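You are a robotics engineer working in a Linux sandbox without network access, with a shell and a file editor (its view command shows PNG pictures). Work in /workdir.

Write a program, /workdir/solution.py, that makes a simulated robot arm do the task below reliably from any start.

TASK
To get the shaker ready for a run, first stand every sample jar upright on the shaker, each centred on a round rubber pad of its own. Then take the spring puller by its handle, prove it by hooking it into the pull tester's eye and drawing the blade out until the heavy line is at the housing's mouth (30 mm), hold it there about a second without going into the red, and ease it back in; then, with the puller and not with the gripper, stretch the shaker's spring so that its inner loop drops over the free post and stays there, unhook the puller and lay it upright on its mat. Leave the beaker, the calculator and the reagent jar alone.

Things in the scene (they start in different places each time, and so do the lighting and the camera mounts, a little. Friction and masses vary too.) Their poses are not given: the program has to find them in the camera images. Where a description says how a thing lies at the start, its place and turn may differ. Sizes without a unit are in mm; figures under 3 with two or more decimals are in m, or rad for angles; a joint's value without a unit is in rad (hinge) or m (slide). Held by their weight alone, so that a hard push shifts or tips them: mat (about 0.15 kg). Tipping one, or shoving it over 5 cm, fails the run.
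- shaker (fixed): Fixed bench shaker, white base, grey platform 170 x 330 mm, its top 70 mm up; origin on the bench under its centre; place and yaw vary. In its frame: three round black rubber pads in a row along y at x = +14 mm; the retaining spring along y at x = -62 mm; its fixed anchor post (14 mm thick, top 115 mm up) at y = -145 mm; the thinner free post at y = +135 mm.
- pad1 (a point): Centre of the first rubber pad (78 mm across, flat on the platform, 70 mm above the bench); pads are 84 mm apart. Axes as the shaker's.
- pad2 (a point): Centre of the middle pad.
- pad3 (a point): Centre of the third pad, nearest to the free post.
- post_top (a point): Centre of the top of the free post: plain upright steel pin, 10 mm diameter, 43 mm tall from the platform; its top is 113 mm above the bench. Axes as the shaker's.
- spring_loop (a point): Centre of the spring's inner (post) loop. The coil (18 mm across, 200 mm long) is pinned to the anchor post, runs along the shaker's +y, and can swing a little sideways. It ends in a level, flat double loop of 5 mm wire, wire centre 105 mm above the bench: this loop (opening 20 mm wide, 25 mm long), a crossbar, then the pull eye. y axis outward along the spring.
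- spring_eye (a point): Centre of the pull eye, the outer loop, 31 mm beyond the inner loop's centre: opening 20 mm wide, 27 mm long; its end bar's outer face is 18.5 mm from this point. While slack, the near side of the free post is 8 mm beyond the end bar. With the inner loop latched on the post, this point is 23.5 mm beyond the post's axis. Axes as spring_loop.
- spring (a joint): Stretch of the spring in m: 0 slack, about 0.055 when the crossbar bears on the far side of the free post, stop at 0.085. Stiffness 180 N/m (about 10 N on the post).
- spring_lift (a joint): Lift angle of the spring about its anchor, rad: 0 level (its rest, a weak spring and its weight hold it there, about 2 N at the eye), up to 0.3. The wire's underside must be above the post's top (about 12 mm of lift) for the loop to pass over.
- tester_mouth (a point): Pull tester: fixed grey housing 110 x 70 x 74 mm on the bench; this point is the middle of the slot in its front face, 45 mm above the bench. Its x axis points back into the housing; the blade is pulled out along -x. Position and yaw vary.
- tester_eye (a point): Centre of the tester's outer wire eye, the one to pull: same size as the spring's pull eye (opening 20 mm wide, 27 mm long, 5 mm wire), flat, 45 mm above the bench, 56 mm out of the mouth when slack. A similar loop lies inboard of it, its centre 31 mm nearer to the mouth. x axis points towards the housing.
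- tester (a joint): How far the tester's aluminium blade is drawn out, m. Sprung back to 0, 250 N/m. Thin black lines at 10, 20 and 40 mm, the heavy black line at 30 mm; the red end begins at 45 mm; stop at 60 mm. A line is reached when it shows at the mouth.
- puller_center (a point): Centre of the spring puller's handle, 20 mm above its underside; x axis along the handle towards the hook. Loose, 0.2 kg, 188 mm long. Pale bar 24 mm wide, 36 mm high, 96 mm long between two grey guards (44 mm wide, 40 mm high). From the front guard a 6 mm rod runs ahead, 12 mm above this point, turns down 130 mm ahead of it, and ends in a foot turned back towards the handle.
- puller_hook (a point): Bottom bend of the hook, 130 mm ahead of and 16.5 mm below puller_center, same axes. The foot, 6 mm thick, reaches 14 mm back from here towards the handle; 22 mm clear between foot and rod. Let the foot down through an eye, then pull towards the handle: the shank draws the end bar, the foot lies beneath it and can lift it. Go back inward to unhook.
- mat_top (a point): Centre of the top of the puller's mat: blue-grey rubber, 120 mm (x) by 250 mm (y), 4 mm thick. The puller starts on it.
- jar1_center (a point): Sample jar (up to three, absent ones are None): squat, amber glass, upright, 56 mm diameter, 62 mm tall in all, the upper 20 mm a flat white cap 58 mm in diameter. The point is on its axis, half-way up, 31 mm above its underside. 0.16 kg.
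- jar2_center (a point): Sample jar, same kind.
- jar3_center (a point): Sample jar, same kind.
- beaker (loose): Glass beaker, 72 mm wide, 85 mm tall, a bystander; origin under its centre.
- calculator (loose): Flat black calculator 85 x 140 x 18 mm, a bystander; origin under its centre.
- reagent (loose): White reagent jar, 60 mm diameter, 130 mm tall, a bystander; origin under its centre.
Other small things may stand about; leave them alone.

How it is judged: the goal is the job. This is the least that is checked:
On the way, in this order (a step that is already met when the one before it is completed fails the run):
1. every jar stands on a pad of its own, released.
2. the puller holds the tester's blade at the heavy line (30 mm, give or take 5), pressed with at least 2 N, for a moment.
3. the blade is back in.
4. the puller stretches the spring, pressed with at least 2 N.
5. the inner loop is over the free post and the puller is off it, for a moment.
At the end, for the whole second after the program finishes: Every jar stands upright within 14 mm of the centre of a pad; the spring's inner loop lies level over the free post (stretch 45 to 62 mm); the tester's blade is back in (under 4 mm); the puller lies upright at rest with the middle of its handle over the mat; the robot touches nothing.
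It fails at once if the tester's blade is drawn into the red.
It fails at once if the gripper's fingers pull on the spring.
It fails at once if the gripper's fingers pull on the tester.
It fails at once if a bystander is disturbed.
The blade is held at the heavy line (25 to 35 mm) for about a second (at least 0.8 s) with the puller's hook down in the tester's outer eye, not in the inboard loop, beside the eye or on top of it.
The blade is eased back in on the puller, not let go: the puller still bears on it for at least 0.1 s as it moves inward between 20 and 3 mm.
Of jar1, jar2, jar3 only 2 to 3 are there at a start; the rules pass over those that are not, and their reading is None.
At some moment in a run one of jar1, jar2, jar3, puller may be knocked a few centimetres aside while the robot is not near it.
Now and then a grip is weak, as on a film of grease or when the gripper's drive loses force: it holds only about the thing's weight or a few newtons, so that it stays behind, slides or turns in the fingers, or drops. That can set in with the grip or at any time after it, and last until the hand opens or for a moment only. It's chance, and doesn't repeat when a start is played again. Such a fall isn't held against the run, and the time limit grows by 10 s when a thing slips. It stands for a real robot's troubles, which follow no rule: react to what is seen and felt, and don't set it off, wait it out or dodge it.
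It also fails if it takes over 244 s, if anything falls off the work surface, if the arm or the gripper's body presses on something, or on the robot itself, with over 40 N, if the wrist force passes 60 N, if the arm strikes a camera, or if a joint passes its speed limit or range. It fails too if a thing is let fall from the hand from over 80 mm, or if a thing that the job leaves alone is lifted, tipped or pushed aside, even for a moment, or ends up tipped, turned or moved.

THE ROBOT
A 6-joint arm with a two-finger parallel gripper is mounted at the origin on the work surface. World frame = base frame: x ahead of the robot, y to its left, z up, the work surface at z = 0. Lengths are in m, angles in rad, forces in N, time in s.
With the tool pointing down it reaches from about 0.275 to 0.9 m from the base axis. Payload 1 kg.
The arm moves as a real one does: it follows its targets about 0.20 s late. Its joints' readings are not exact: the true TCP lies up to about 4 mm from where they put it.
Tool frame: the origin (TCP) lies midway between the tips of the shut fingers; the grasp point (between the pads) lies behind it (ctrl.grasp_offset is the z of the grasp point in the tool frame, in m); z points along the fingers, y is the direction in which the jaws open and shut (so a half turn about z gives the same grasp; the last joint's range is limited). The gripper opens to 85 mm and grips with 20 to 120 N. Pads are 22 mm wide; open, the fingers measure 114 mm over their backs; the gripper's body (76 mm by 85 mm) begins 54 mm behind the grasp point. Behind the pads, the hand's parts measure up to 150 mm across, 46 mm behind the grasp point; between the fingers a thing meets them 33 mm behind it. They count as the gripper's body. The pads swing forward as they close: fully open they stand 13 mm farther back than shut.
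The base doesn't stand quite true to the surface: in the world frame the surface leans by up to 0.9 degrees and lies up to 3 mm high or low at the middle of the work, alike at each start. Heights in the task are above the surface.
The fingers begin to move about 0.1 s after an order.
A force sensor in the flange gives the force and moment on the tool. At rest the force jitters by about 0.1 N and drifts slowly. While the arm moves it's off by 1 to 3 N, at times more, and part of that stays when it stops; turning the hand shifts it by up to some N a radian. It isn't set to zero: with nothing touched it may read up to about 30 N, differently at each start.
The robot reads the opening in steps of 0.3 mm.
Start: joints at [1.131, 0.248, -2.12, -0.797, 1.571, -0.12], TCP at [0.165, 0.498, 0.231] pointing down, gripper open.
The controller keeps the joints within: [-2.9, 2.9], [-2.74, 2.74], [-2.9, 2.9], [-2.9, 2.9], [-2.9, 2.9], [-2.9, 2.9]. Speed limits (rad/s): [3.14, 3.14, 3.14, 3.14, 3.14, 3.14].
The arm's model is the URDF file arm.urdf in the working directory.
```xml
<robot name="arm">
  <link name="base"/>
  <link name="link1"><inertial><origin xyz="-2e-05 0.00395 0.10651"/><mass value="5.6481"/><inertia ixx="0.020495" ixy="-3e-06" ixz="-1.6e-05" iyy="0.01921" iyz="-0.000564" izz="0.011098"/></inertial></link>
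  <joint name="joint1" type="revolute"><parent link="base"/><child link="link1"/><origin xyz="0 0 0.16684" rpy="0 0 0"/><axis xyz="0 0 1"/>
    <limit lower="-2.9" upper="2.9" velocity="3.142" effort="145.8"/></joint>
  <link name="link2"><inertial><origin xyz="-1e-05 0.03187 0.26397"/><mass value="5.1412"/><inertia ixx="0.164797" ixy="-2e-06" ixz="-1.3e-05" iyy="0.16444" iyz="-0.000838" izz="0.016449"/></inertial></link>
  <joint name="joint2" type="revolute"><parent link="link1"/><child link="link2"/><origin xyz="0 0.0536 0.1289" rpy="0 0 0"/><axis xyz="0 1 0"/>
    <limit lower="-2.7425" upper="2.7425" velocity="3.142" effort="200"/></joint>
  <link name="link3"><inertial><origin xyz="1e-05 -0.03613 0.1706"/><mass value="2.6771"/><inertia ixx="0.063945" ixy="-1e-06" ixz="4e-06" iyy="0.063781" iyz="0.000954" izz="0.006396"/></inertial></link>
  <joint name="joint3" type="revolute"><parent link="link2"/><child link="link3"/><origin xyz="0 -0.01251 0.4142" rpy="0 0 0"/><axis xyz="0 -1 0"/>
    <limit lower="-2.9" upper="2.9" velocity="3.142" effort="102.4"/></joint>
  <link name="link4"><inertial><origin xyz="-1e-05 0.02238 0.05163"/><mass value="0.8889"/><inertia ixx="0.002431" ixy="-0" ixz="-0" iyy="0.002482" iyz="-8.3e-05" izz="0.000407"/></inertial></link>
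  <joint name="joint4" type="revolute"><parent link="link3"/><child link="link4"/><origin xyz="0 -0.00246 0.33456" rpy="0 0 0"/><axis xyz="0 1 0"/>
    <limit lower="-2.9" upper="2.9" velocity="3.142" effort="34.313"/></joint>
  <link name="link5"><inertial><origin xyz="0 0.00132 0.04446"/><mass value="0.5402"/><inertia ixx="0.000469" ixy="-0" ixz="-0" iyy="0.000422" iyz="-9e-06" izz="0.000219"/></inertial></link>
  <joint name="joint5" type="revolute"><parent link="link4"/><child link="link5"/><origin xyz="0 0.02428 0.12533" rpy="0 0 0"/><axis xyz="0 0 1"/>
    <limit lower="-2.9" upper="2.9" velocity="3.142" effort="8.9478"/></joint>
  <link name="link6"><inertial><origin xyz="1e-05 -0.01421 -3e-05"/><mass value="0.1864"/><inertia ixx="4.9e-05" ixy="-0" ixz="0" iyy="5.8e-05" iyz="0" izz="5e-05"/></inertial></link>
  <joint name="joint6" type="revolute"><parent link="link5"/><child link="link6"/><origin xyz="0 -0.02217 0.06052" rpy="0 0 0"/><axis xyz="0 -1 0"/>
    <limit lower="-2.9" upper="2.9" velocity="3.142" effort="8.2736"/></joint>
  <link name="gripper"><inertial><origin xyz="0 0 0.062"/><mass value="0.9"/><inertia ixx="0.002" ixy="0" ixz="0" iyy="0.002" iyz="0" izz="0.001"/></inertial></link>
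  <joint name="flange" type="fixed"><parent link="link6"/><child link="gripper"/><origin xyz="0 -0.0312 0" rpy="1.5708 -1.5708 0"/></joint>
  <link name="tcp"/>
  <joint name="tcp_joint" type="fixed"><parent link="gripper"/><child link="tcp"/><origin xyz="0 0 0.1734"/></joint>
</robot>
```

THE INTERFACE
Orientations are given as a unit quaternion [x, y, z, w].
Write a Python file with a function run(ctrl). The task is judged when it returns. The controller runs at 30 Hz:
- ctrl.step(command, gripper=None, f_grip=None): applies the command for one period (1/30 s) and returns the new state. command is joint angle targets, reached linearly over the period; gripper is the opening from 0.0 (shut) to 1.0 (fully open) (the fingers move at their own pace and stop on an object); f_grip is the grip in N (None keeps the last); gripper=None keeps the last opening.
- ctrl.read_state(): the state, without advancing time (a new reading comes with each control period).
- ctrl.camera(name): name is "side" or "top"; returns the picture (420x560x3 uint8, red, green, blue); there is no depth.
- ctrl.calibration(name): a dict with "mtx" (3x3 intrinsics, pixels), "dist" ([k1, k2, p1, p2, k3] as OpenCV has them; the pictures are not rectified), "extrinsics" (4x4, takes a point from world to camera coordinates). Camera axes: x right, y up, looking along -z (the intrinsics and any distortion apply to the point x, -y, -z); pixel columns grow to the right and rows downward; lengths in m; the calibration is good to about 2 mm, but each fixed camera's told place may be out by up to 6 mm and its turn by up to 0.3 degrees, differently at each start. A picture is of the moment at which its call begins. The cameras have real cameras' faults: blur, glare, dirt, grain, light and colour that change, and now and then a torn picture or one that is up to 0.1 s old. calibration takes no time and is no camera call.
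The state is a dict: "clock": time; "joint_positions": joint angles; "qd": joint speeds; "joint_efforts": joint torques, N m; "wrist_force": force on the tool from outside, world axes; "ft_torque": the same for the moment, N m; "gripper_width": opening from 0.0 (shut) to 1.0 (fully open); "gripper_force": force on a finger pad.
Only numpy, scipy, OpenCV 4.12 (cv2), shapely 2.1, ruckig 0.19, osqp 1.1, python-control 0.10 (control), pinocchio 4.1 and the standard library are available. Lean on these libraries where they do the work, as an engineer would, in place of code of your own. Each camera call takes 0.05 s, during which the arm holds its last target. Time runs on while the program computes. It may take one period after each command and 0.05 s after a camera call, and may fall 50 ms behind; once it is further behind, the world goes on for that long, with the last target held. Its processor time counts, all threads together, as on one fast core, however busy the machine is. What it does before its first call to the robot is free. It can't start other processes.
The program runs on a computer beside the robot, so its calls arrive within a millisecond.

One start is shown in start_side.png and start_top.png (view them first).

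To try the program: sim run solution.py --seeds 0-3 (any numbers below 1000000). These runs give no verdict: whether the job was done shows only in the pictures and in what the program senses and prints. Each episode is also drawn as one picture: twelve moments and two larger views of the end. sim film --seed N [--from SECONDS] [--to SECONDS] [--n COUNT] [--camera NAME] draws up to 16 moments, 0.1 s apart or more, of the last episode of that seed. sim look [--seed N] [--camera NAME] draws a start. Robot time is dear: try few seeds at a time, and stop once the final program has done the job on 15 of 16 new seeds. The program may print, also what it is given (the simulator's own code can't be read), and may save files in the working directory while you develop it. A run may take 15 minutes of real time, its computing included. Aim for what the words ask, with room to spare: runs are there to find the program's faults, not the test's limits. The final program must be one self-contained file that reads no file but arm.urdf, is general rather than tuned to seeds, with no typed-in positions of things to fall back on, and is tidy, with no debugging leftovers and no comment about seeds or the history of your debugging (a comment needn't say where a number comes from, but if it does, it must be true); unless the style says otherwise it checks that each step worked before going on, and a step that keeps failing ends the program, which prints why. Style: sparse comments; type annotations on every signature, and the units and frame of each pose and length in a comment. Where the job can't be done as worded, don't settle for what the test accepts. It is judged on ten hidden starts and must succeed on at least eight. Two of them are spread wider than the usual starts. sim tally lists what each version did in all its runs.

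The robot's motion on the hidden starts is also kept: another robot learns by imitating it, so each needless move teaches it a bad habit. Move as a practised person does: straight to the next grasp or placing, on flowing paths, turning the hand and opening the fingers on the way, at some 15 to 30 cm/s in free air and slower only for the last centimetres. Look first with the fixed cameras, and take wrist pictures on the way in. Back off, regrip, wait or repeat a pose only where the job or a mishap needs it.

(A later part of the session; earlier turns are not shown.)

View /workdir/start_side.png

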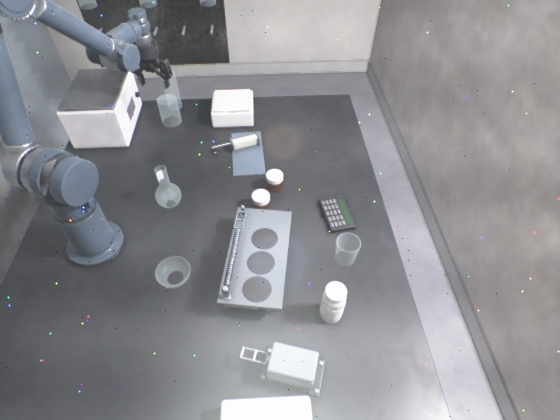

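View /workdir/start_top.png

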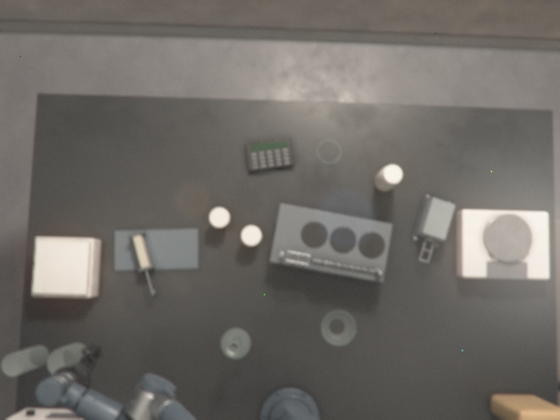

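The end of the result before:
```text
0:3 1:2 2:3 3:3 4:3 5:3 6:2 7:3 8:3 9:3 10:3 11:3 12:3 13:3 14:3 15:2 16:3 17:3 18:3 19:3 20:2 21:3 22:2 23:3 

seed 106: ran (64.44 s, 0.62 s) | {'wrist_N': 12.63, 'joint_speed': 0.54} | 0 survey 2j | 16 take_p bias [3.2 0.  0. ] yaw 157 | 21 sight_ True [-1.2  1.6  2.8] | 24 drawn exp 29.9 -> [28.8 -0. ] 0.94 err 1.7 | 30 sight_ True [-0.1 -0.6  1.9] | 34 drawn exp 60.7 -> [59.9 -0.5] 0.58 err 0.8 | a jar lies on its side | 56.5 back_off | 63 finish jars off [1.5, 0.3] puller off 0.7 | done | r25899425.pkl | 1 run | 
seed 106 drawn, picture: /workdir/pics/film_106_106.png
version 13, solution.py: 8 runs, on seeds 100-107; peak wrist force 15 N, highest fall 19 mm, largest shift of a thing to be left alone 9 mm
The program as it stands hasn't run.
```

```bash
cd /workdir && sim tally | grep "r.py"; sim film --seed 106 --from 38.8 --to 58 --n 16 --camera side
```

View /workdir/pics/film_106_106.png

```text
version 4, dev/r.py: 4 runs, on seeds 0-3; peak wrist force 48 N, highest fall 0 mm, largest shift of a thing to be left alone 0 mm
version 5, dev/r.py: 8 runs, on seeds 0-1,4-9; peak wrist force 17 N, highest fall 1 mm, largest shift of a thing to be left alone 0 mm
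version 6, dev/r.py: 16 runs, on seeds 9-20; peak wrist force 22 N, highest fall 22 mm, largest shift of a thing to be left alone 0 mm
version 7, dev/r.py: 21 runs, on seeds 21-36,106; peak wrist force 54 N, highest fall 19 mm, largest shift of a thing to be left alone 5 mm
picture: /workdir/pics/part_11_106.png
```

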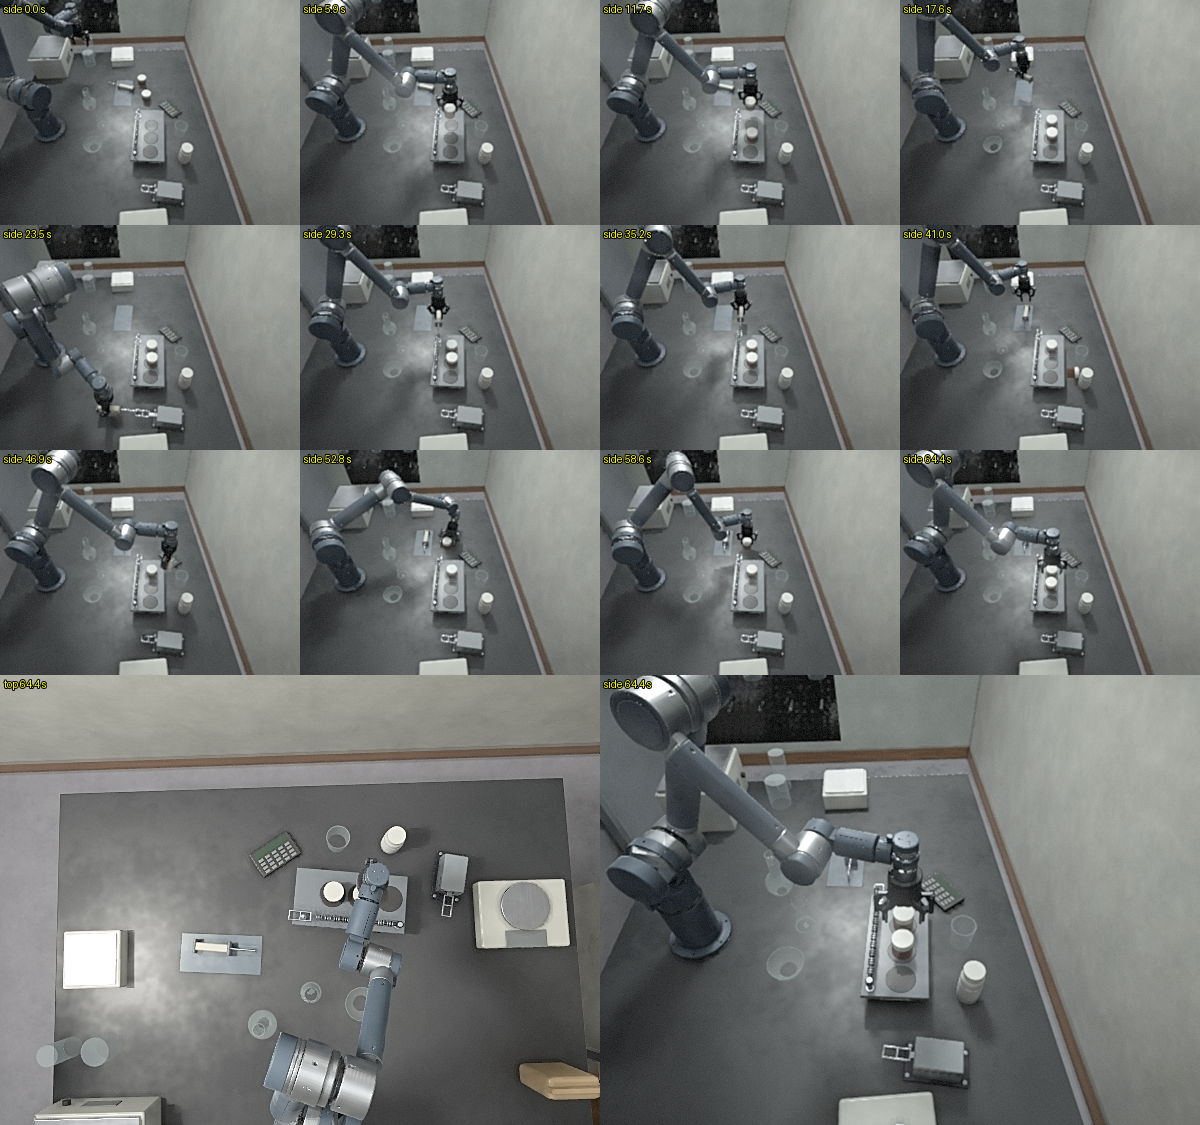

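```bash
cd /workdir && cat > dev/fin.sh <<'EOF'
cd /workdir; sim run solution.py --seeds $1 > dev/last.txt; cat dev/last.txt >> dev/final.txt
grep -v "drawn, pic\|printed:" dev/last.txt | sed 's/peaks (.*limit): //; s/ of it while the program computed//; s/^ *//' | awk '/^seed/{printf "\n"} {printf "%s | ", $0}'; echo; grep "drawn, pic" dev/last.txt | head -1; sim tally | tail -1
EOF
sh dev/fin.sh 200-207
```

```text

seed 200: ran (42.48 s, 0.5 s) | {'wrist_N': 12.26, 'joint_speed': 0.42} | done | 
seed 201: ran (46.07 s, 0.48 s) | {'wrist_N': 14.38, 'joint_speed': 0.45} | done | 
seed 202: ran (48.83 s, 0.47 s) | {'wrist_N': 11.73, 'joint_speed': 0.56} | done | 
seed 203: ran (47.94 s, 0.56 s) | {'wrist_N': 14.5, 'joint_speed': 0.46} | done | 
seed 204: ran (53.85 s, 0.52 s) | {'wrist_N': 15.53, 'joint_speed': 0.42} | jar slipped: the grip weakened | done | 
seed 205: ran (51.66 s, 0.61 s) | {'wrist_N': 11.93, 'joint_speed': 0.43} | puller slipped: the grip weakened | done | 
seed 206: ran (51.28 s, 0.49 s) | {'wrist_N': 14.86, 'joint_speed': 0.44} | jar slipped: the grip weakened | done | 
seed 207: ran (39.93 s, 0.52 s) | {'wrist_N': 11.8, 'joint_speed': 0.41} | done | 8 run | 
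seed 200 drawn, picture: /workdir/pics/film_114_200.png
version 14, solution.py as it stands: 8 runs, on seeds 200-207; peak wrist force 16 N, highest fall 0 mm, largest shift of a thing to be left alone 0 mm
```

```bash
cd /workdir && sh dev/fin.sh 208-215; python3 - <<'EOF'
import cv2,glob,numpy as np
for name,seeds in(('a',range(200,208)),('b',range(208,216))):
    T=[]
    for s in seeds:
        f=sorted(glob.glob(f'pics/film_*_{s}.png'))[-1];im=cv2.imread(f)[675:1125,:600]
        c=cv2.resize(im[100:340,130:530],None,fx=2,fy=2,interpolation=cv2.INTER_CUBIC);cv2.putText(c,str(s),(5,25),0,.8,(0,255,255),2);T.append(c)
    cv2.imwrite(f'pics/end_{name}.png',np.vstack([np.hstack(T[k:k+2]) for k in range(0,8,2)]))
EOF
```

```text

seed 208: ran (85.92 s, 0.68 s) | {'wrist_N': 31.39, 'joint_speed': 0.82} | the hook landed on the wire | the hook landed on the wire | the hook landed on the wire | the hook landed on the wire | the hook landed on the wire | the hook landed on the wire | puller slipped: the hook will not go into the eye | the hook landed on the wire | puller slipped: the hook does not draw the blade | puller slipped: the grip weakened | the foot caught on the way out | the foot caught on the way out | the foot caught on the way out | the foot caught on the way out | the foot caught on the way out | stopped: cannot unhook the puller | 
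seed 209: ran (47.63 s, 0.51 s) | {'wrist_N': 17.72, 'joint_speed': 0.47} | done | 
seed 210: ran (64.28 s, 0.54 s) | {'wrist_N': 16.96, 'joint_speed': 0.47} | puller slipped: the grip weakened | jar slipped: the grip weakened | done | 
seed 211: ran (48.27 s, 0.55 s) | {'wrist_N': 15.81, 'joint_speed': 0.46} | done | 
seed 212: ran (44.51 s, 0.51 s) | {'wrist_N': 12.26, 'joint_speed': 0.59} | jar slipped: the grip weakened | done | 
seed 213: ran (42.77 s, 0.48 s) | {'wrist_N': 16.51, 'joint_speed': 0.43} | done | 
seed 214: ran (40.53 s, 0.52 s) | {'wrist_N': 12.49, 'joint_speed': 0.42} | done | 
seed 215: ran (40.91 s, 0.46 s) | {'wrist_N': 12.11, 'joint_speed': 0.42} | done | 8 run | 
seed 208 drawn, picture: /workdir/pics/film_122_208.png
version 14, solution.py as it stands: 16 runs, on seeds 200-215; peak wrist force 31 N, highest fall 17 mm, largest shift of a thing to be left alone 0 mm
```

View /workdir/pics/film_122_208.png

View /workdir/pics/end_a.png

View /workdir/pics/end_b.png

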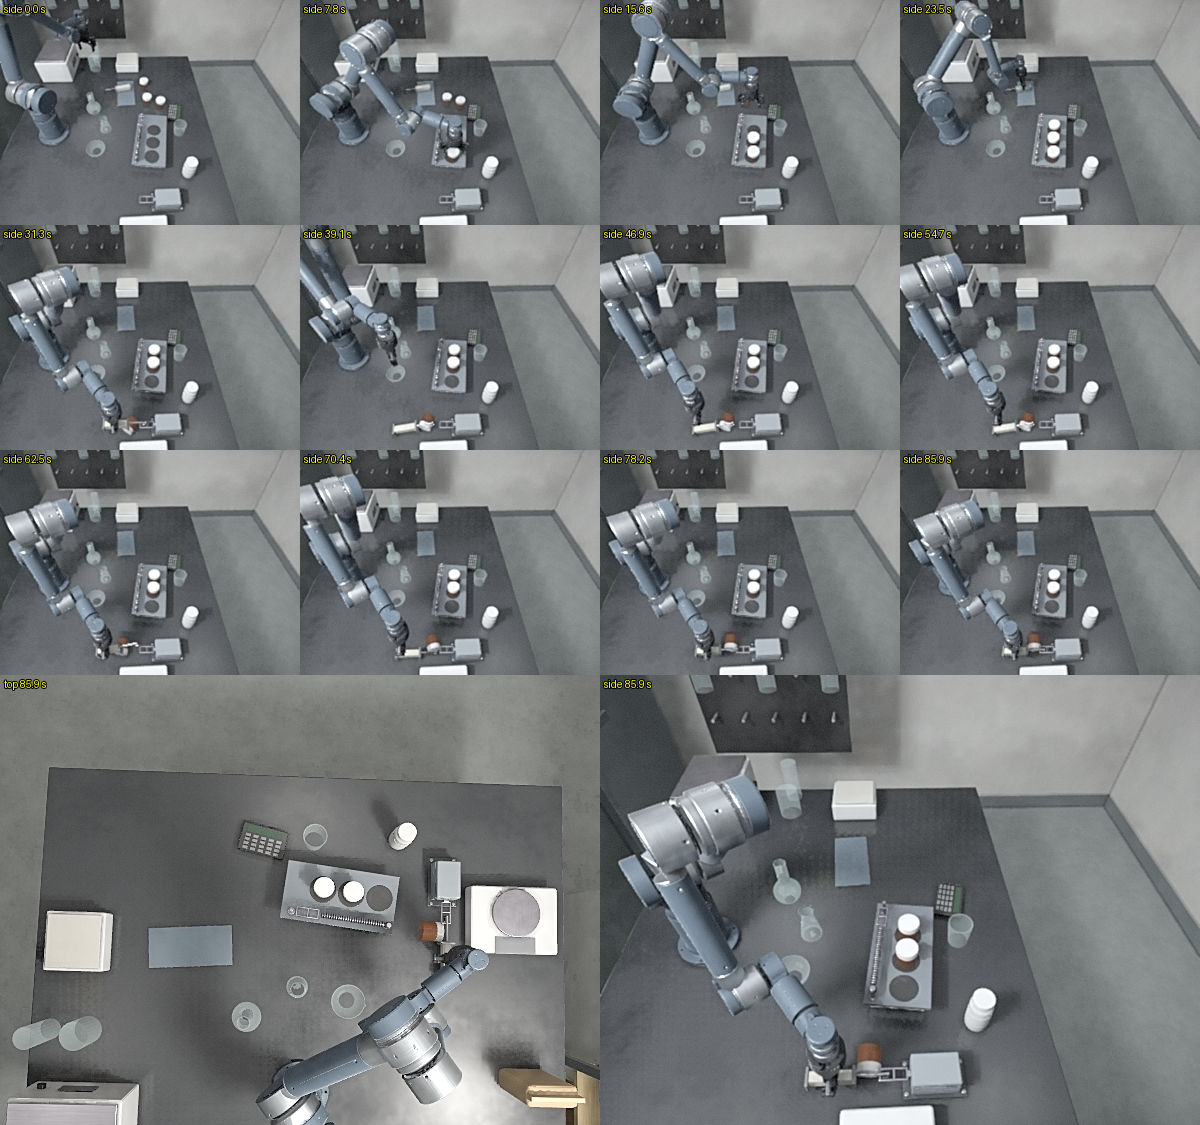

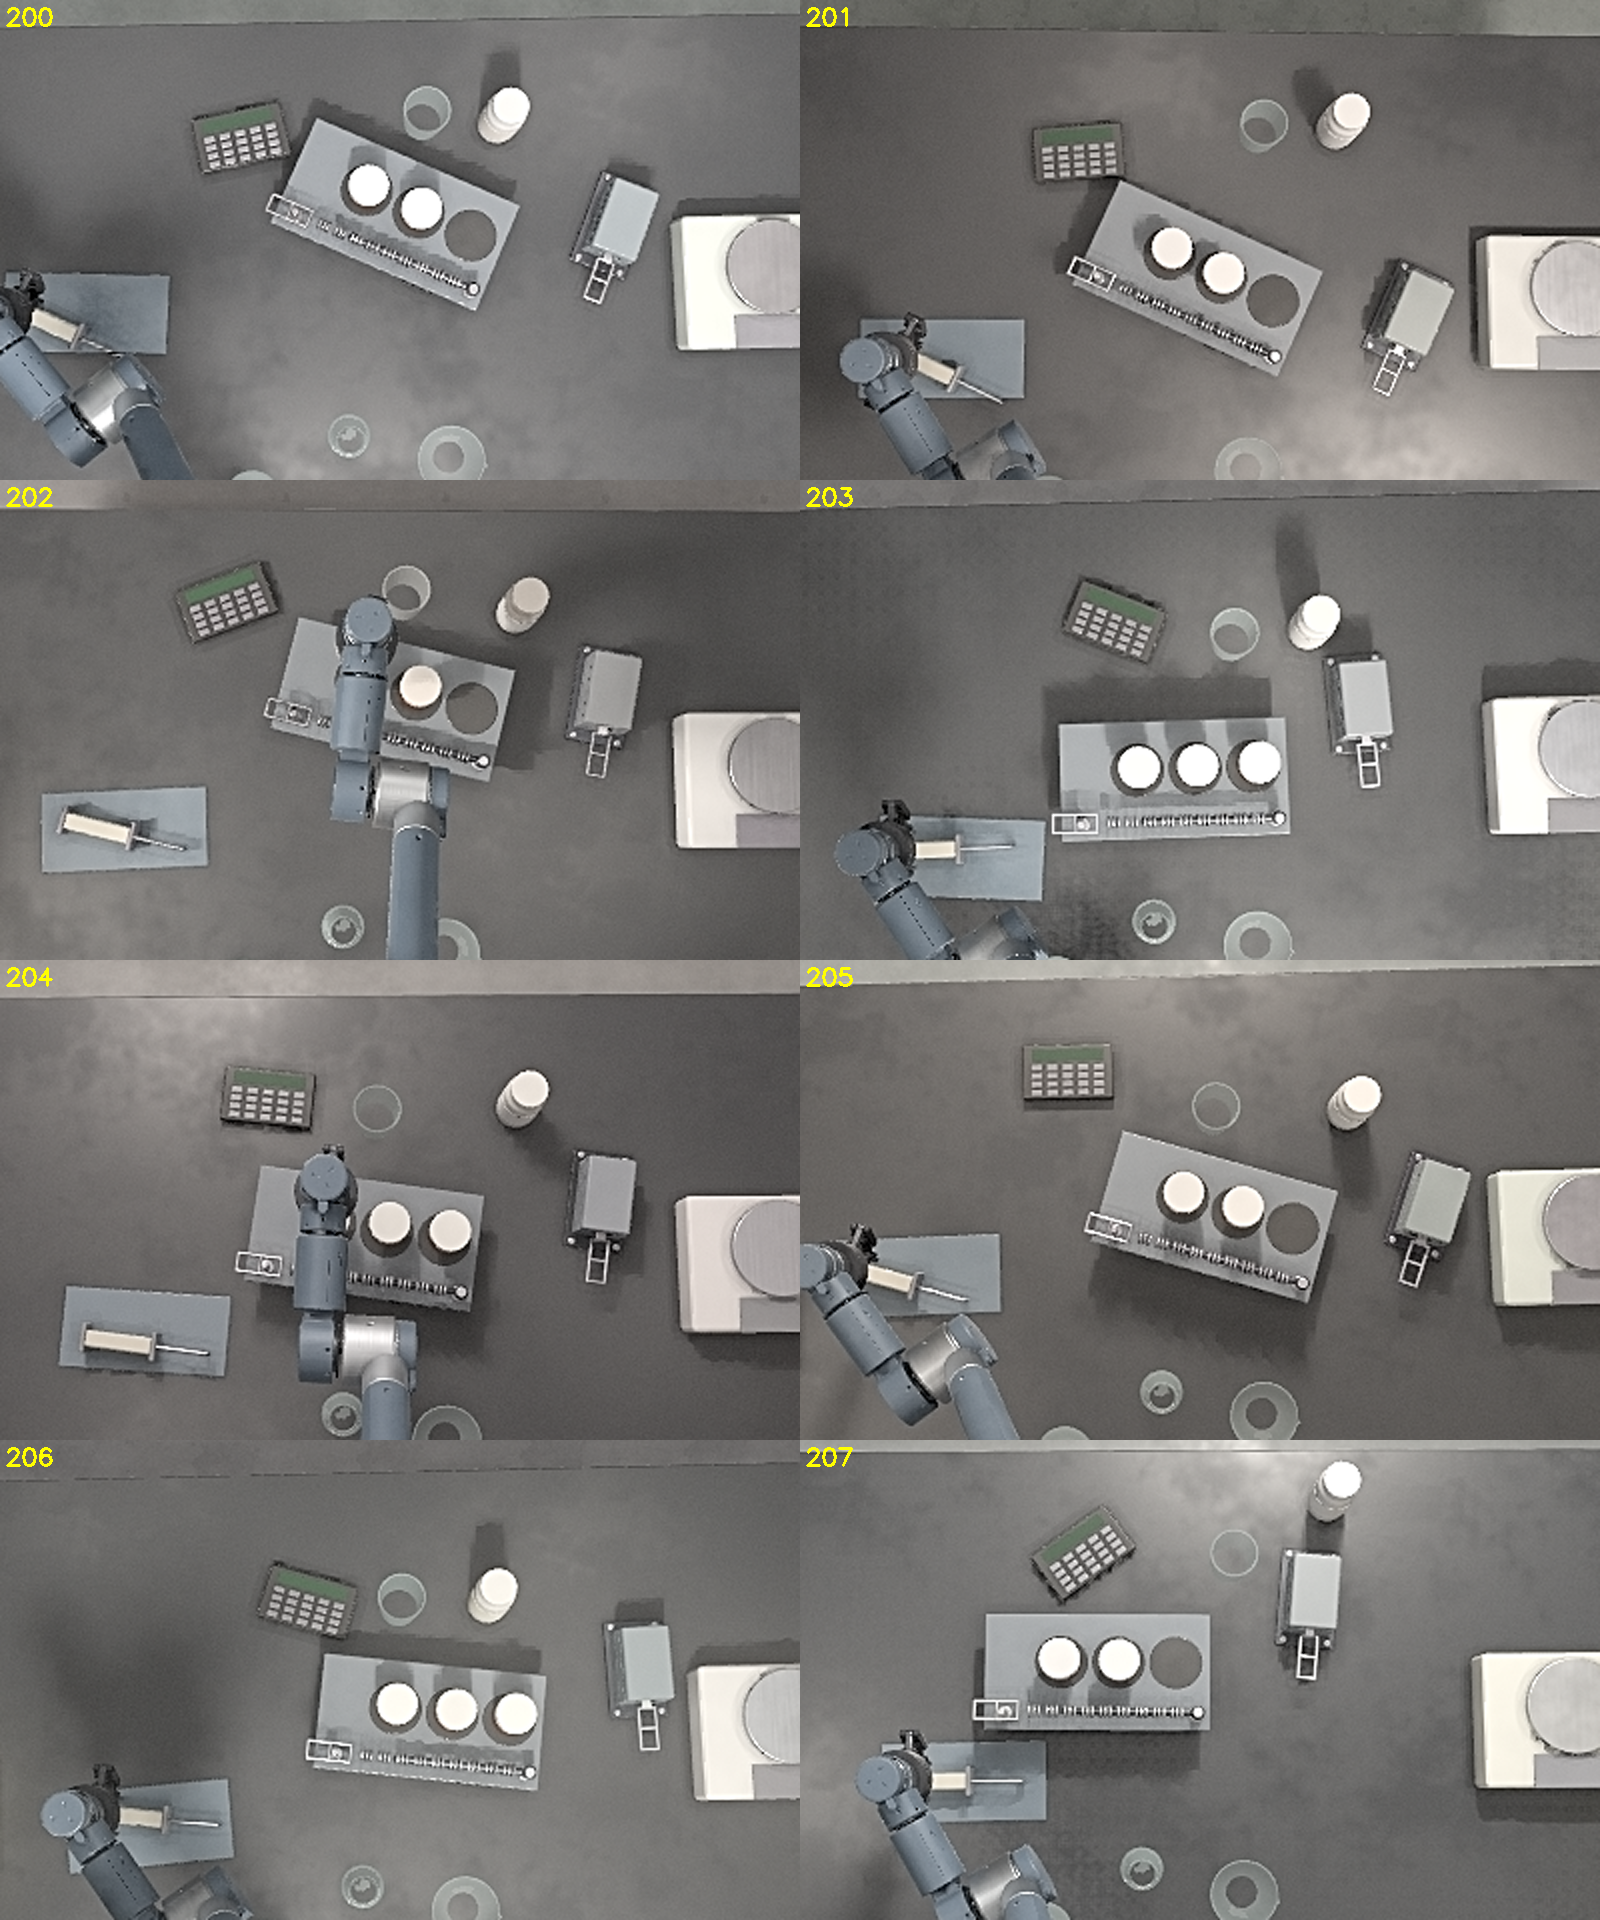

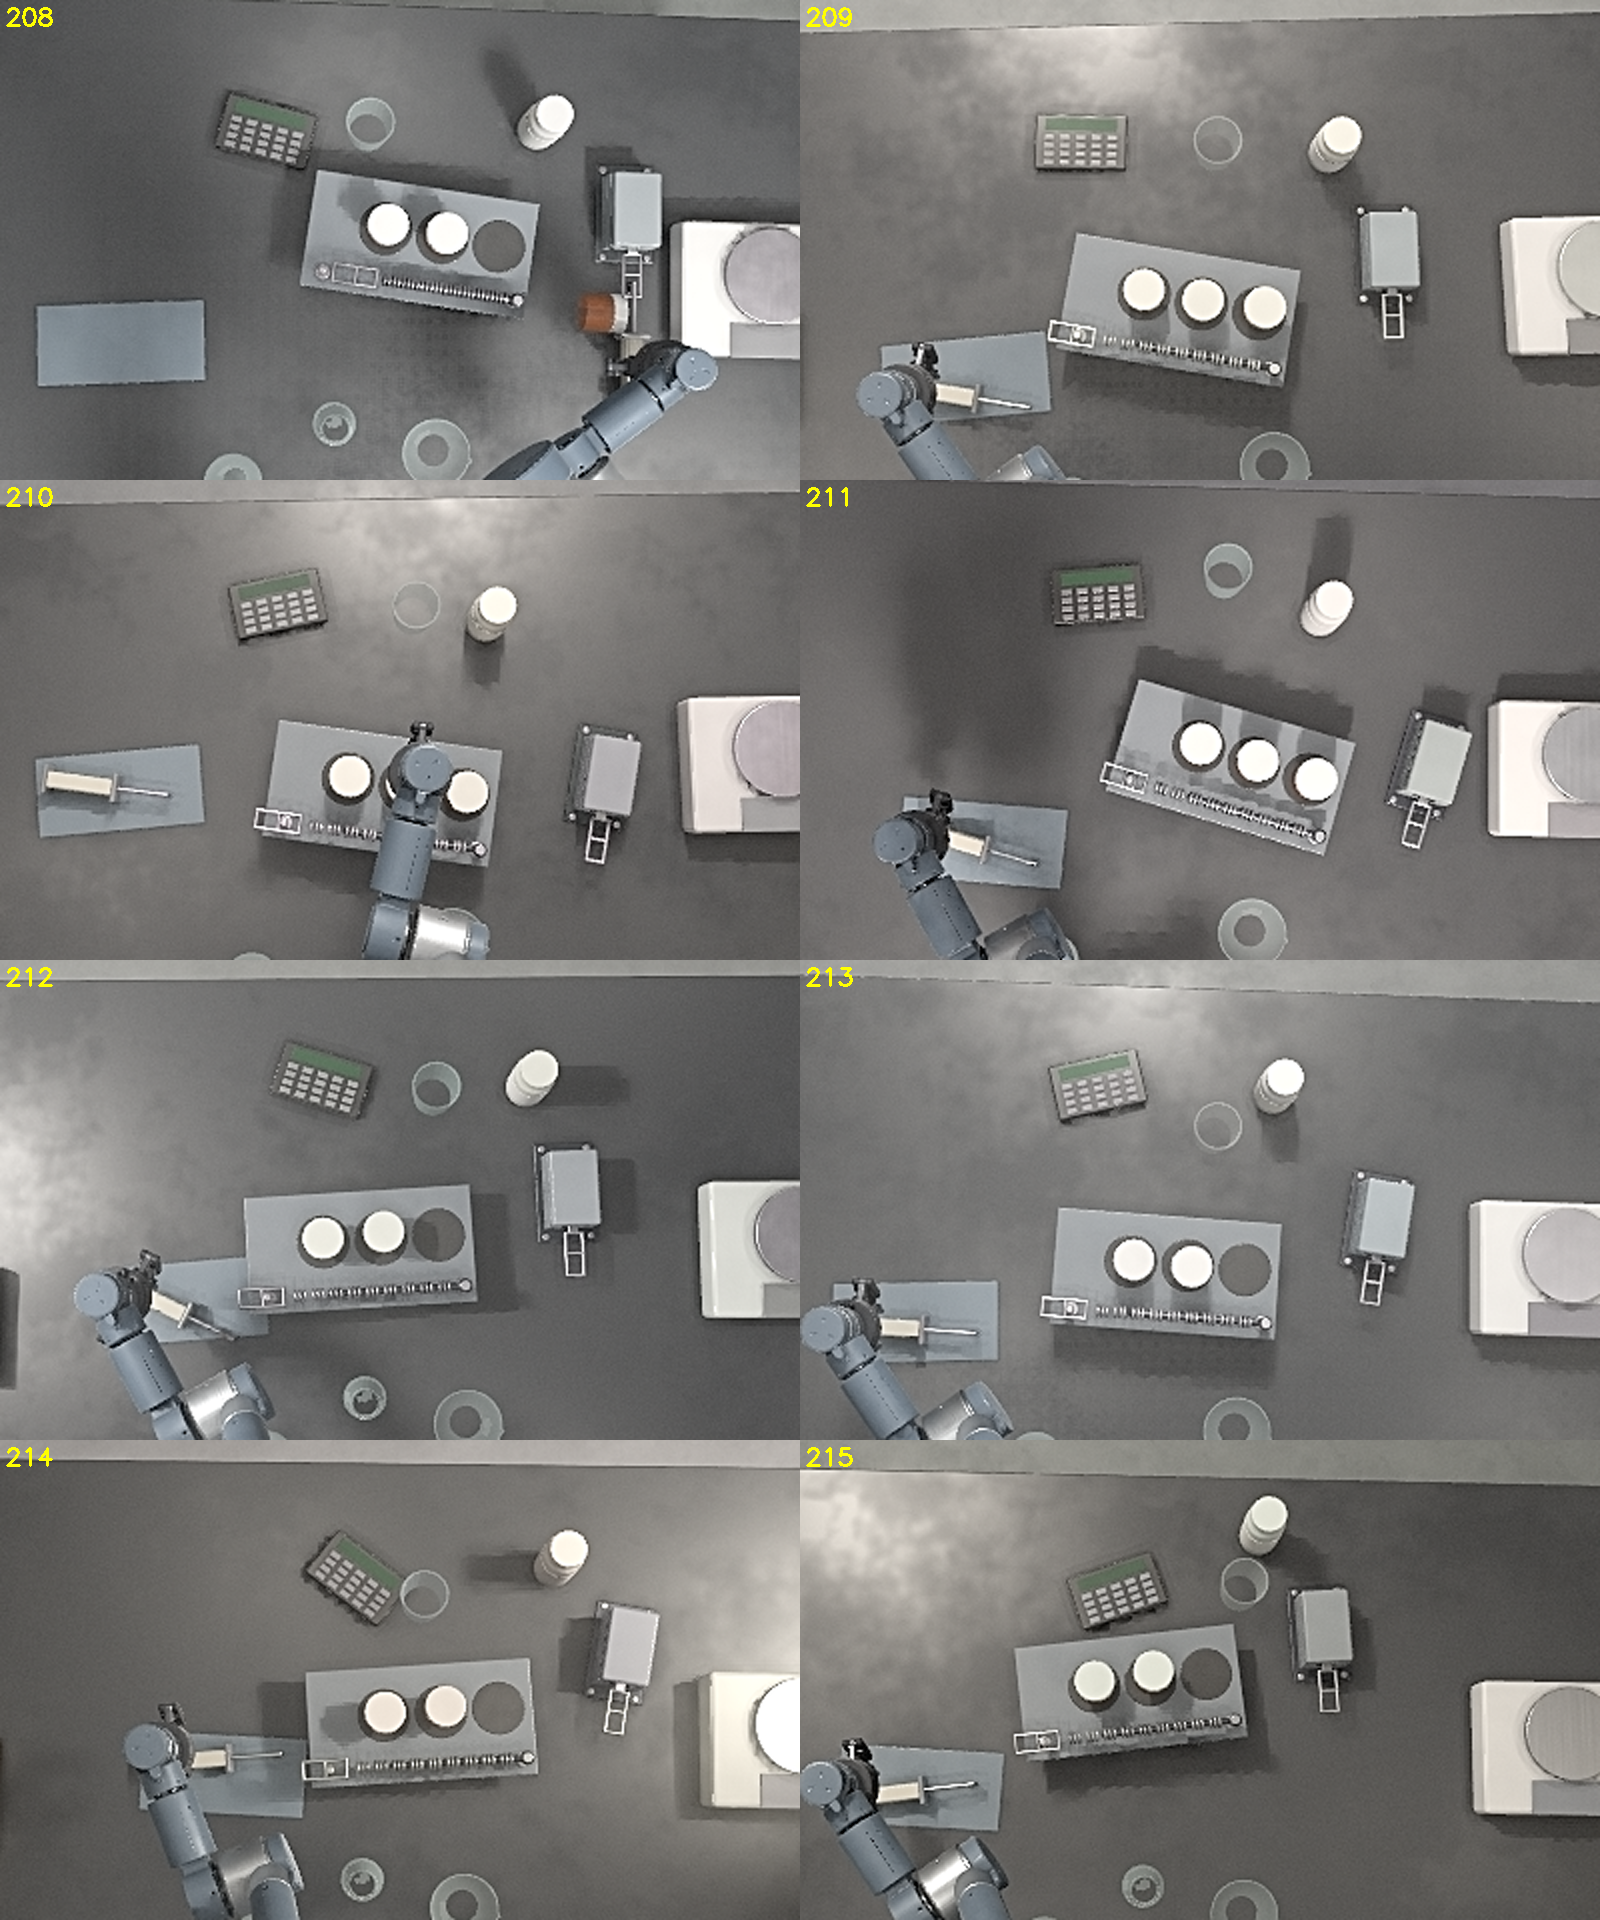

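```bash
cd /workdir && rm -rf __pycache__ && sim tally | tail -1
```

```text
version 14, solution.py as it stands: 16 runs, on seeds 200-215; peak wrist force 31 N, highest fall 17 mm, largest shift of a thing to be left alone 0 mm
```

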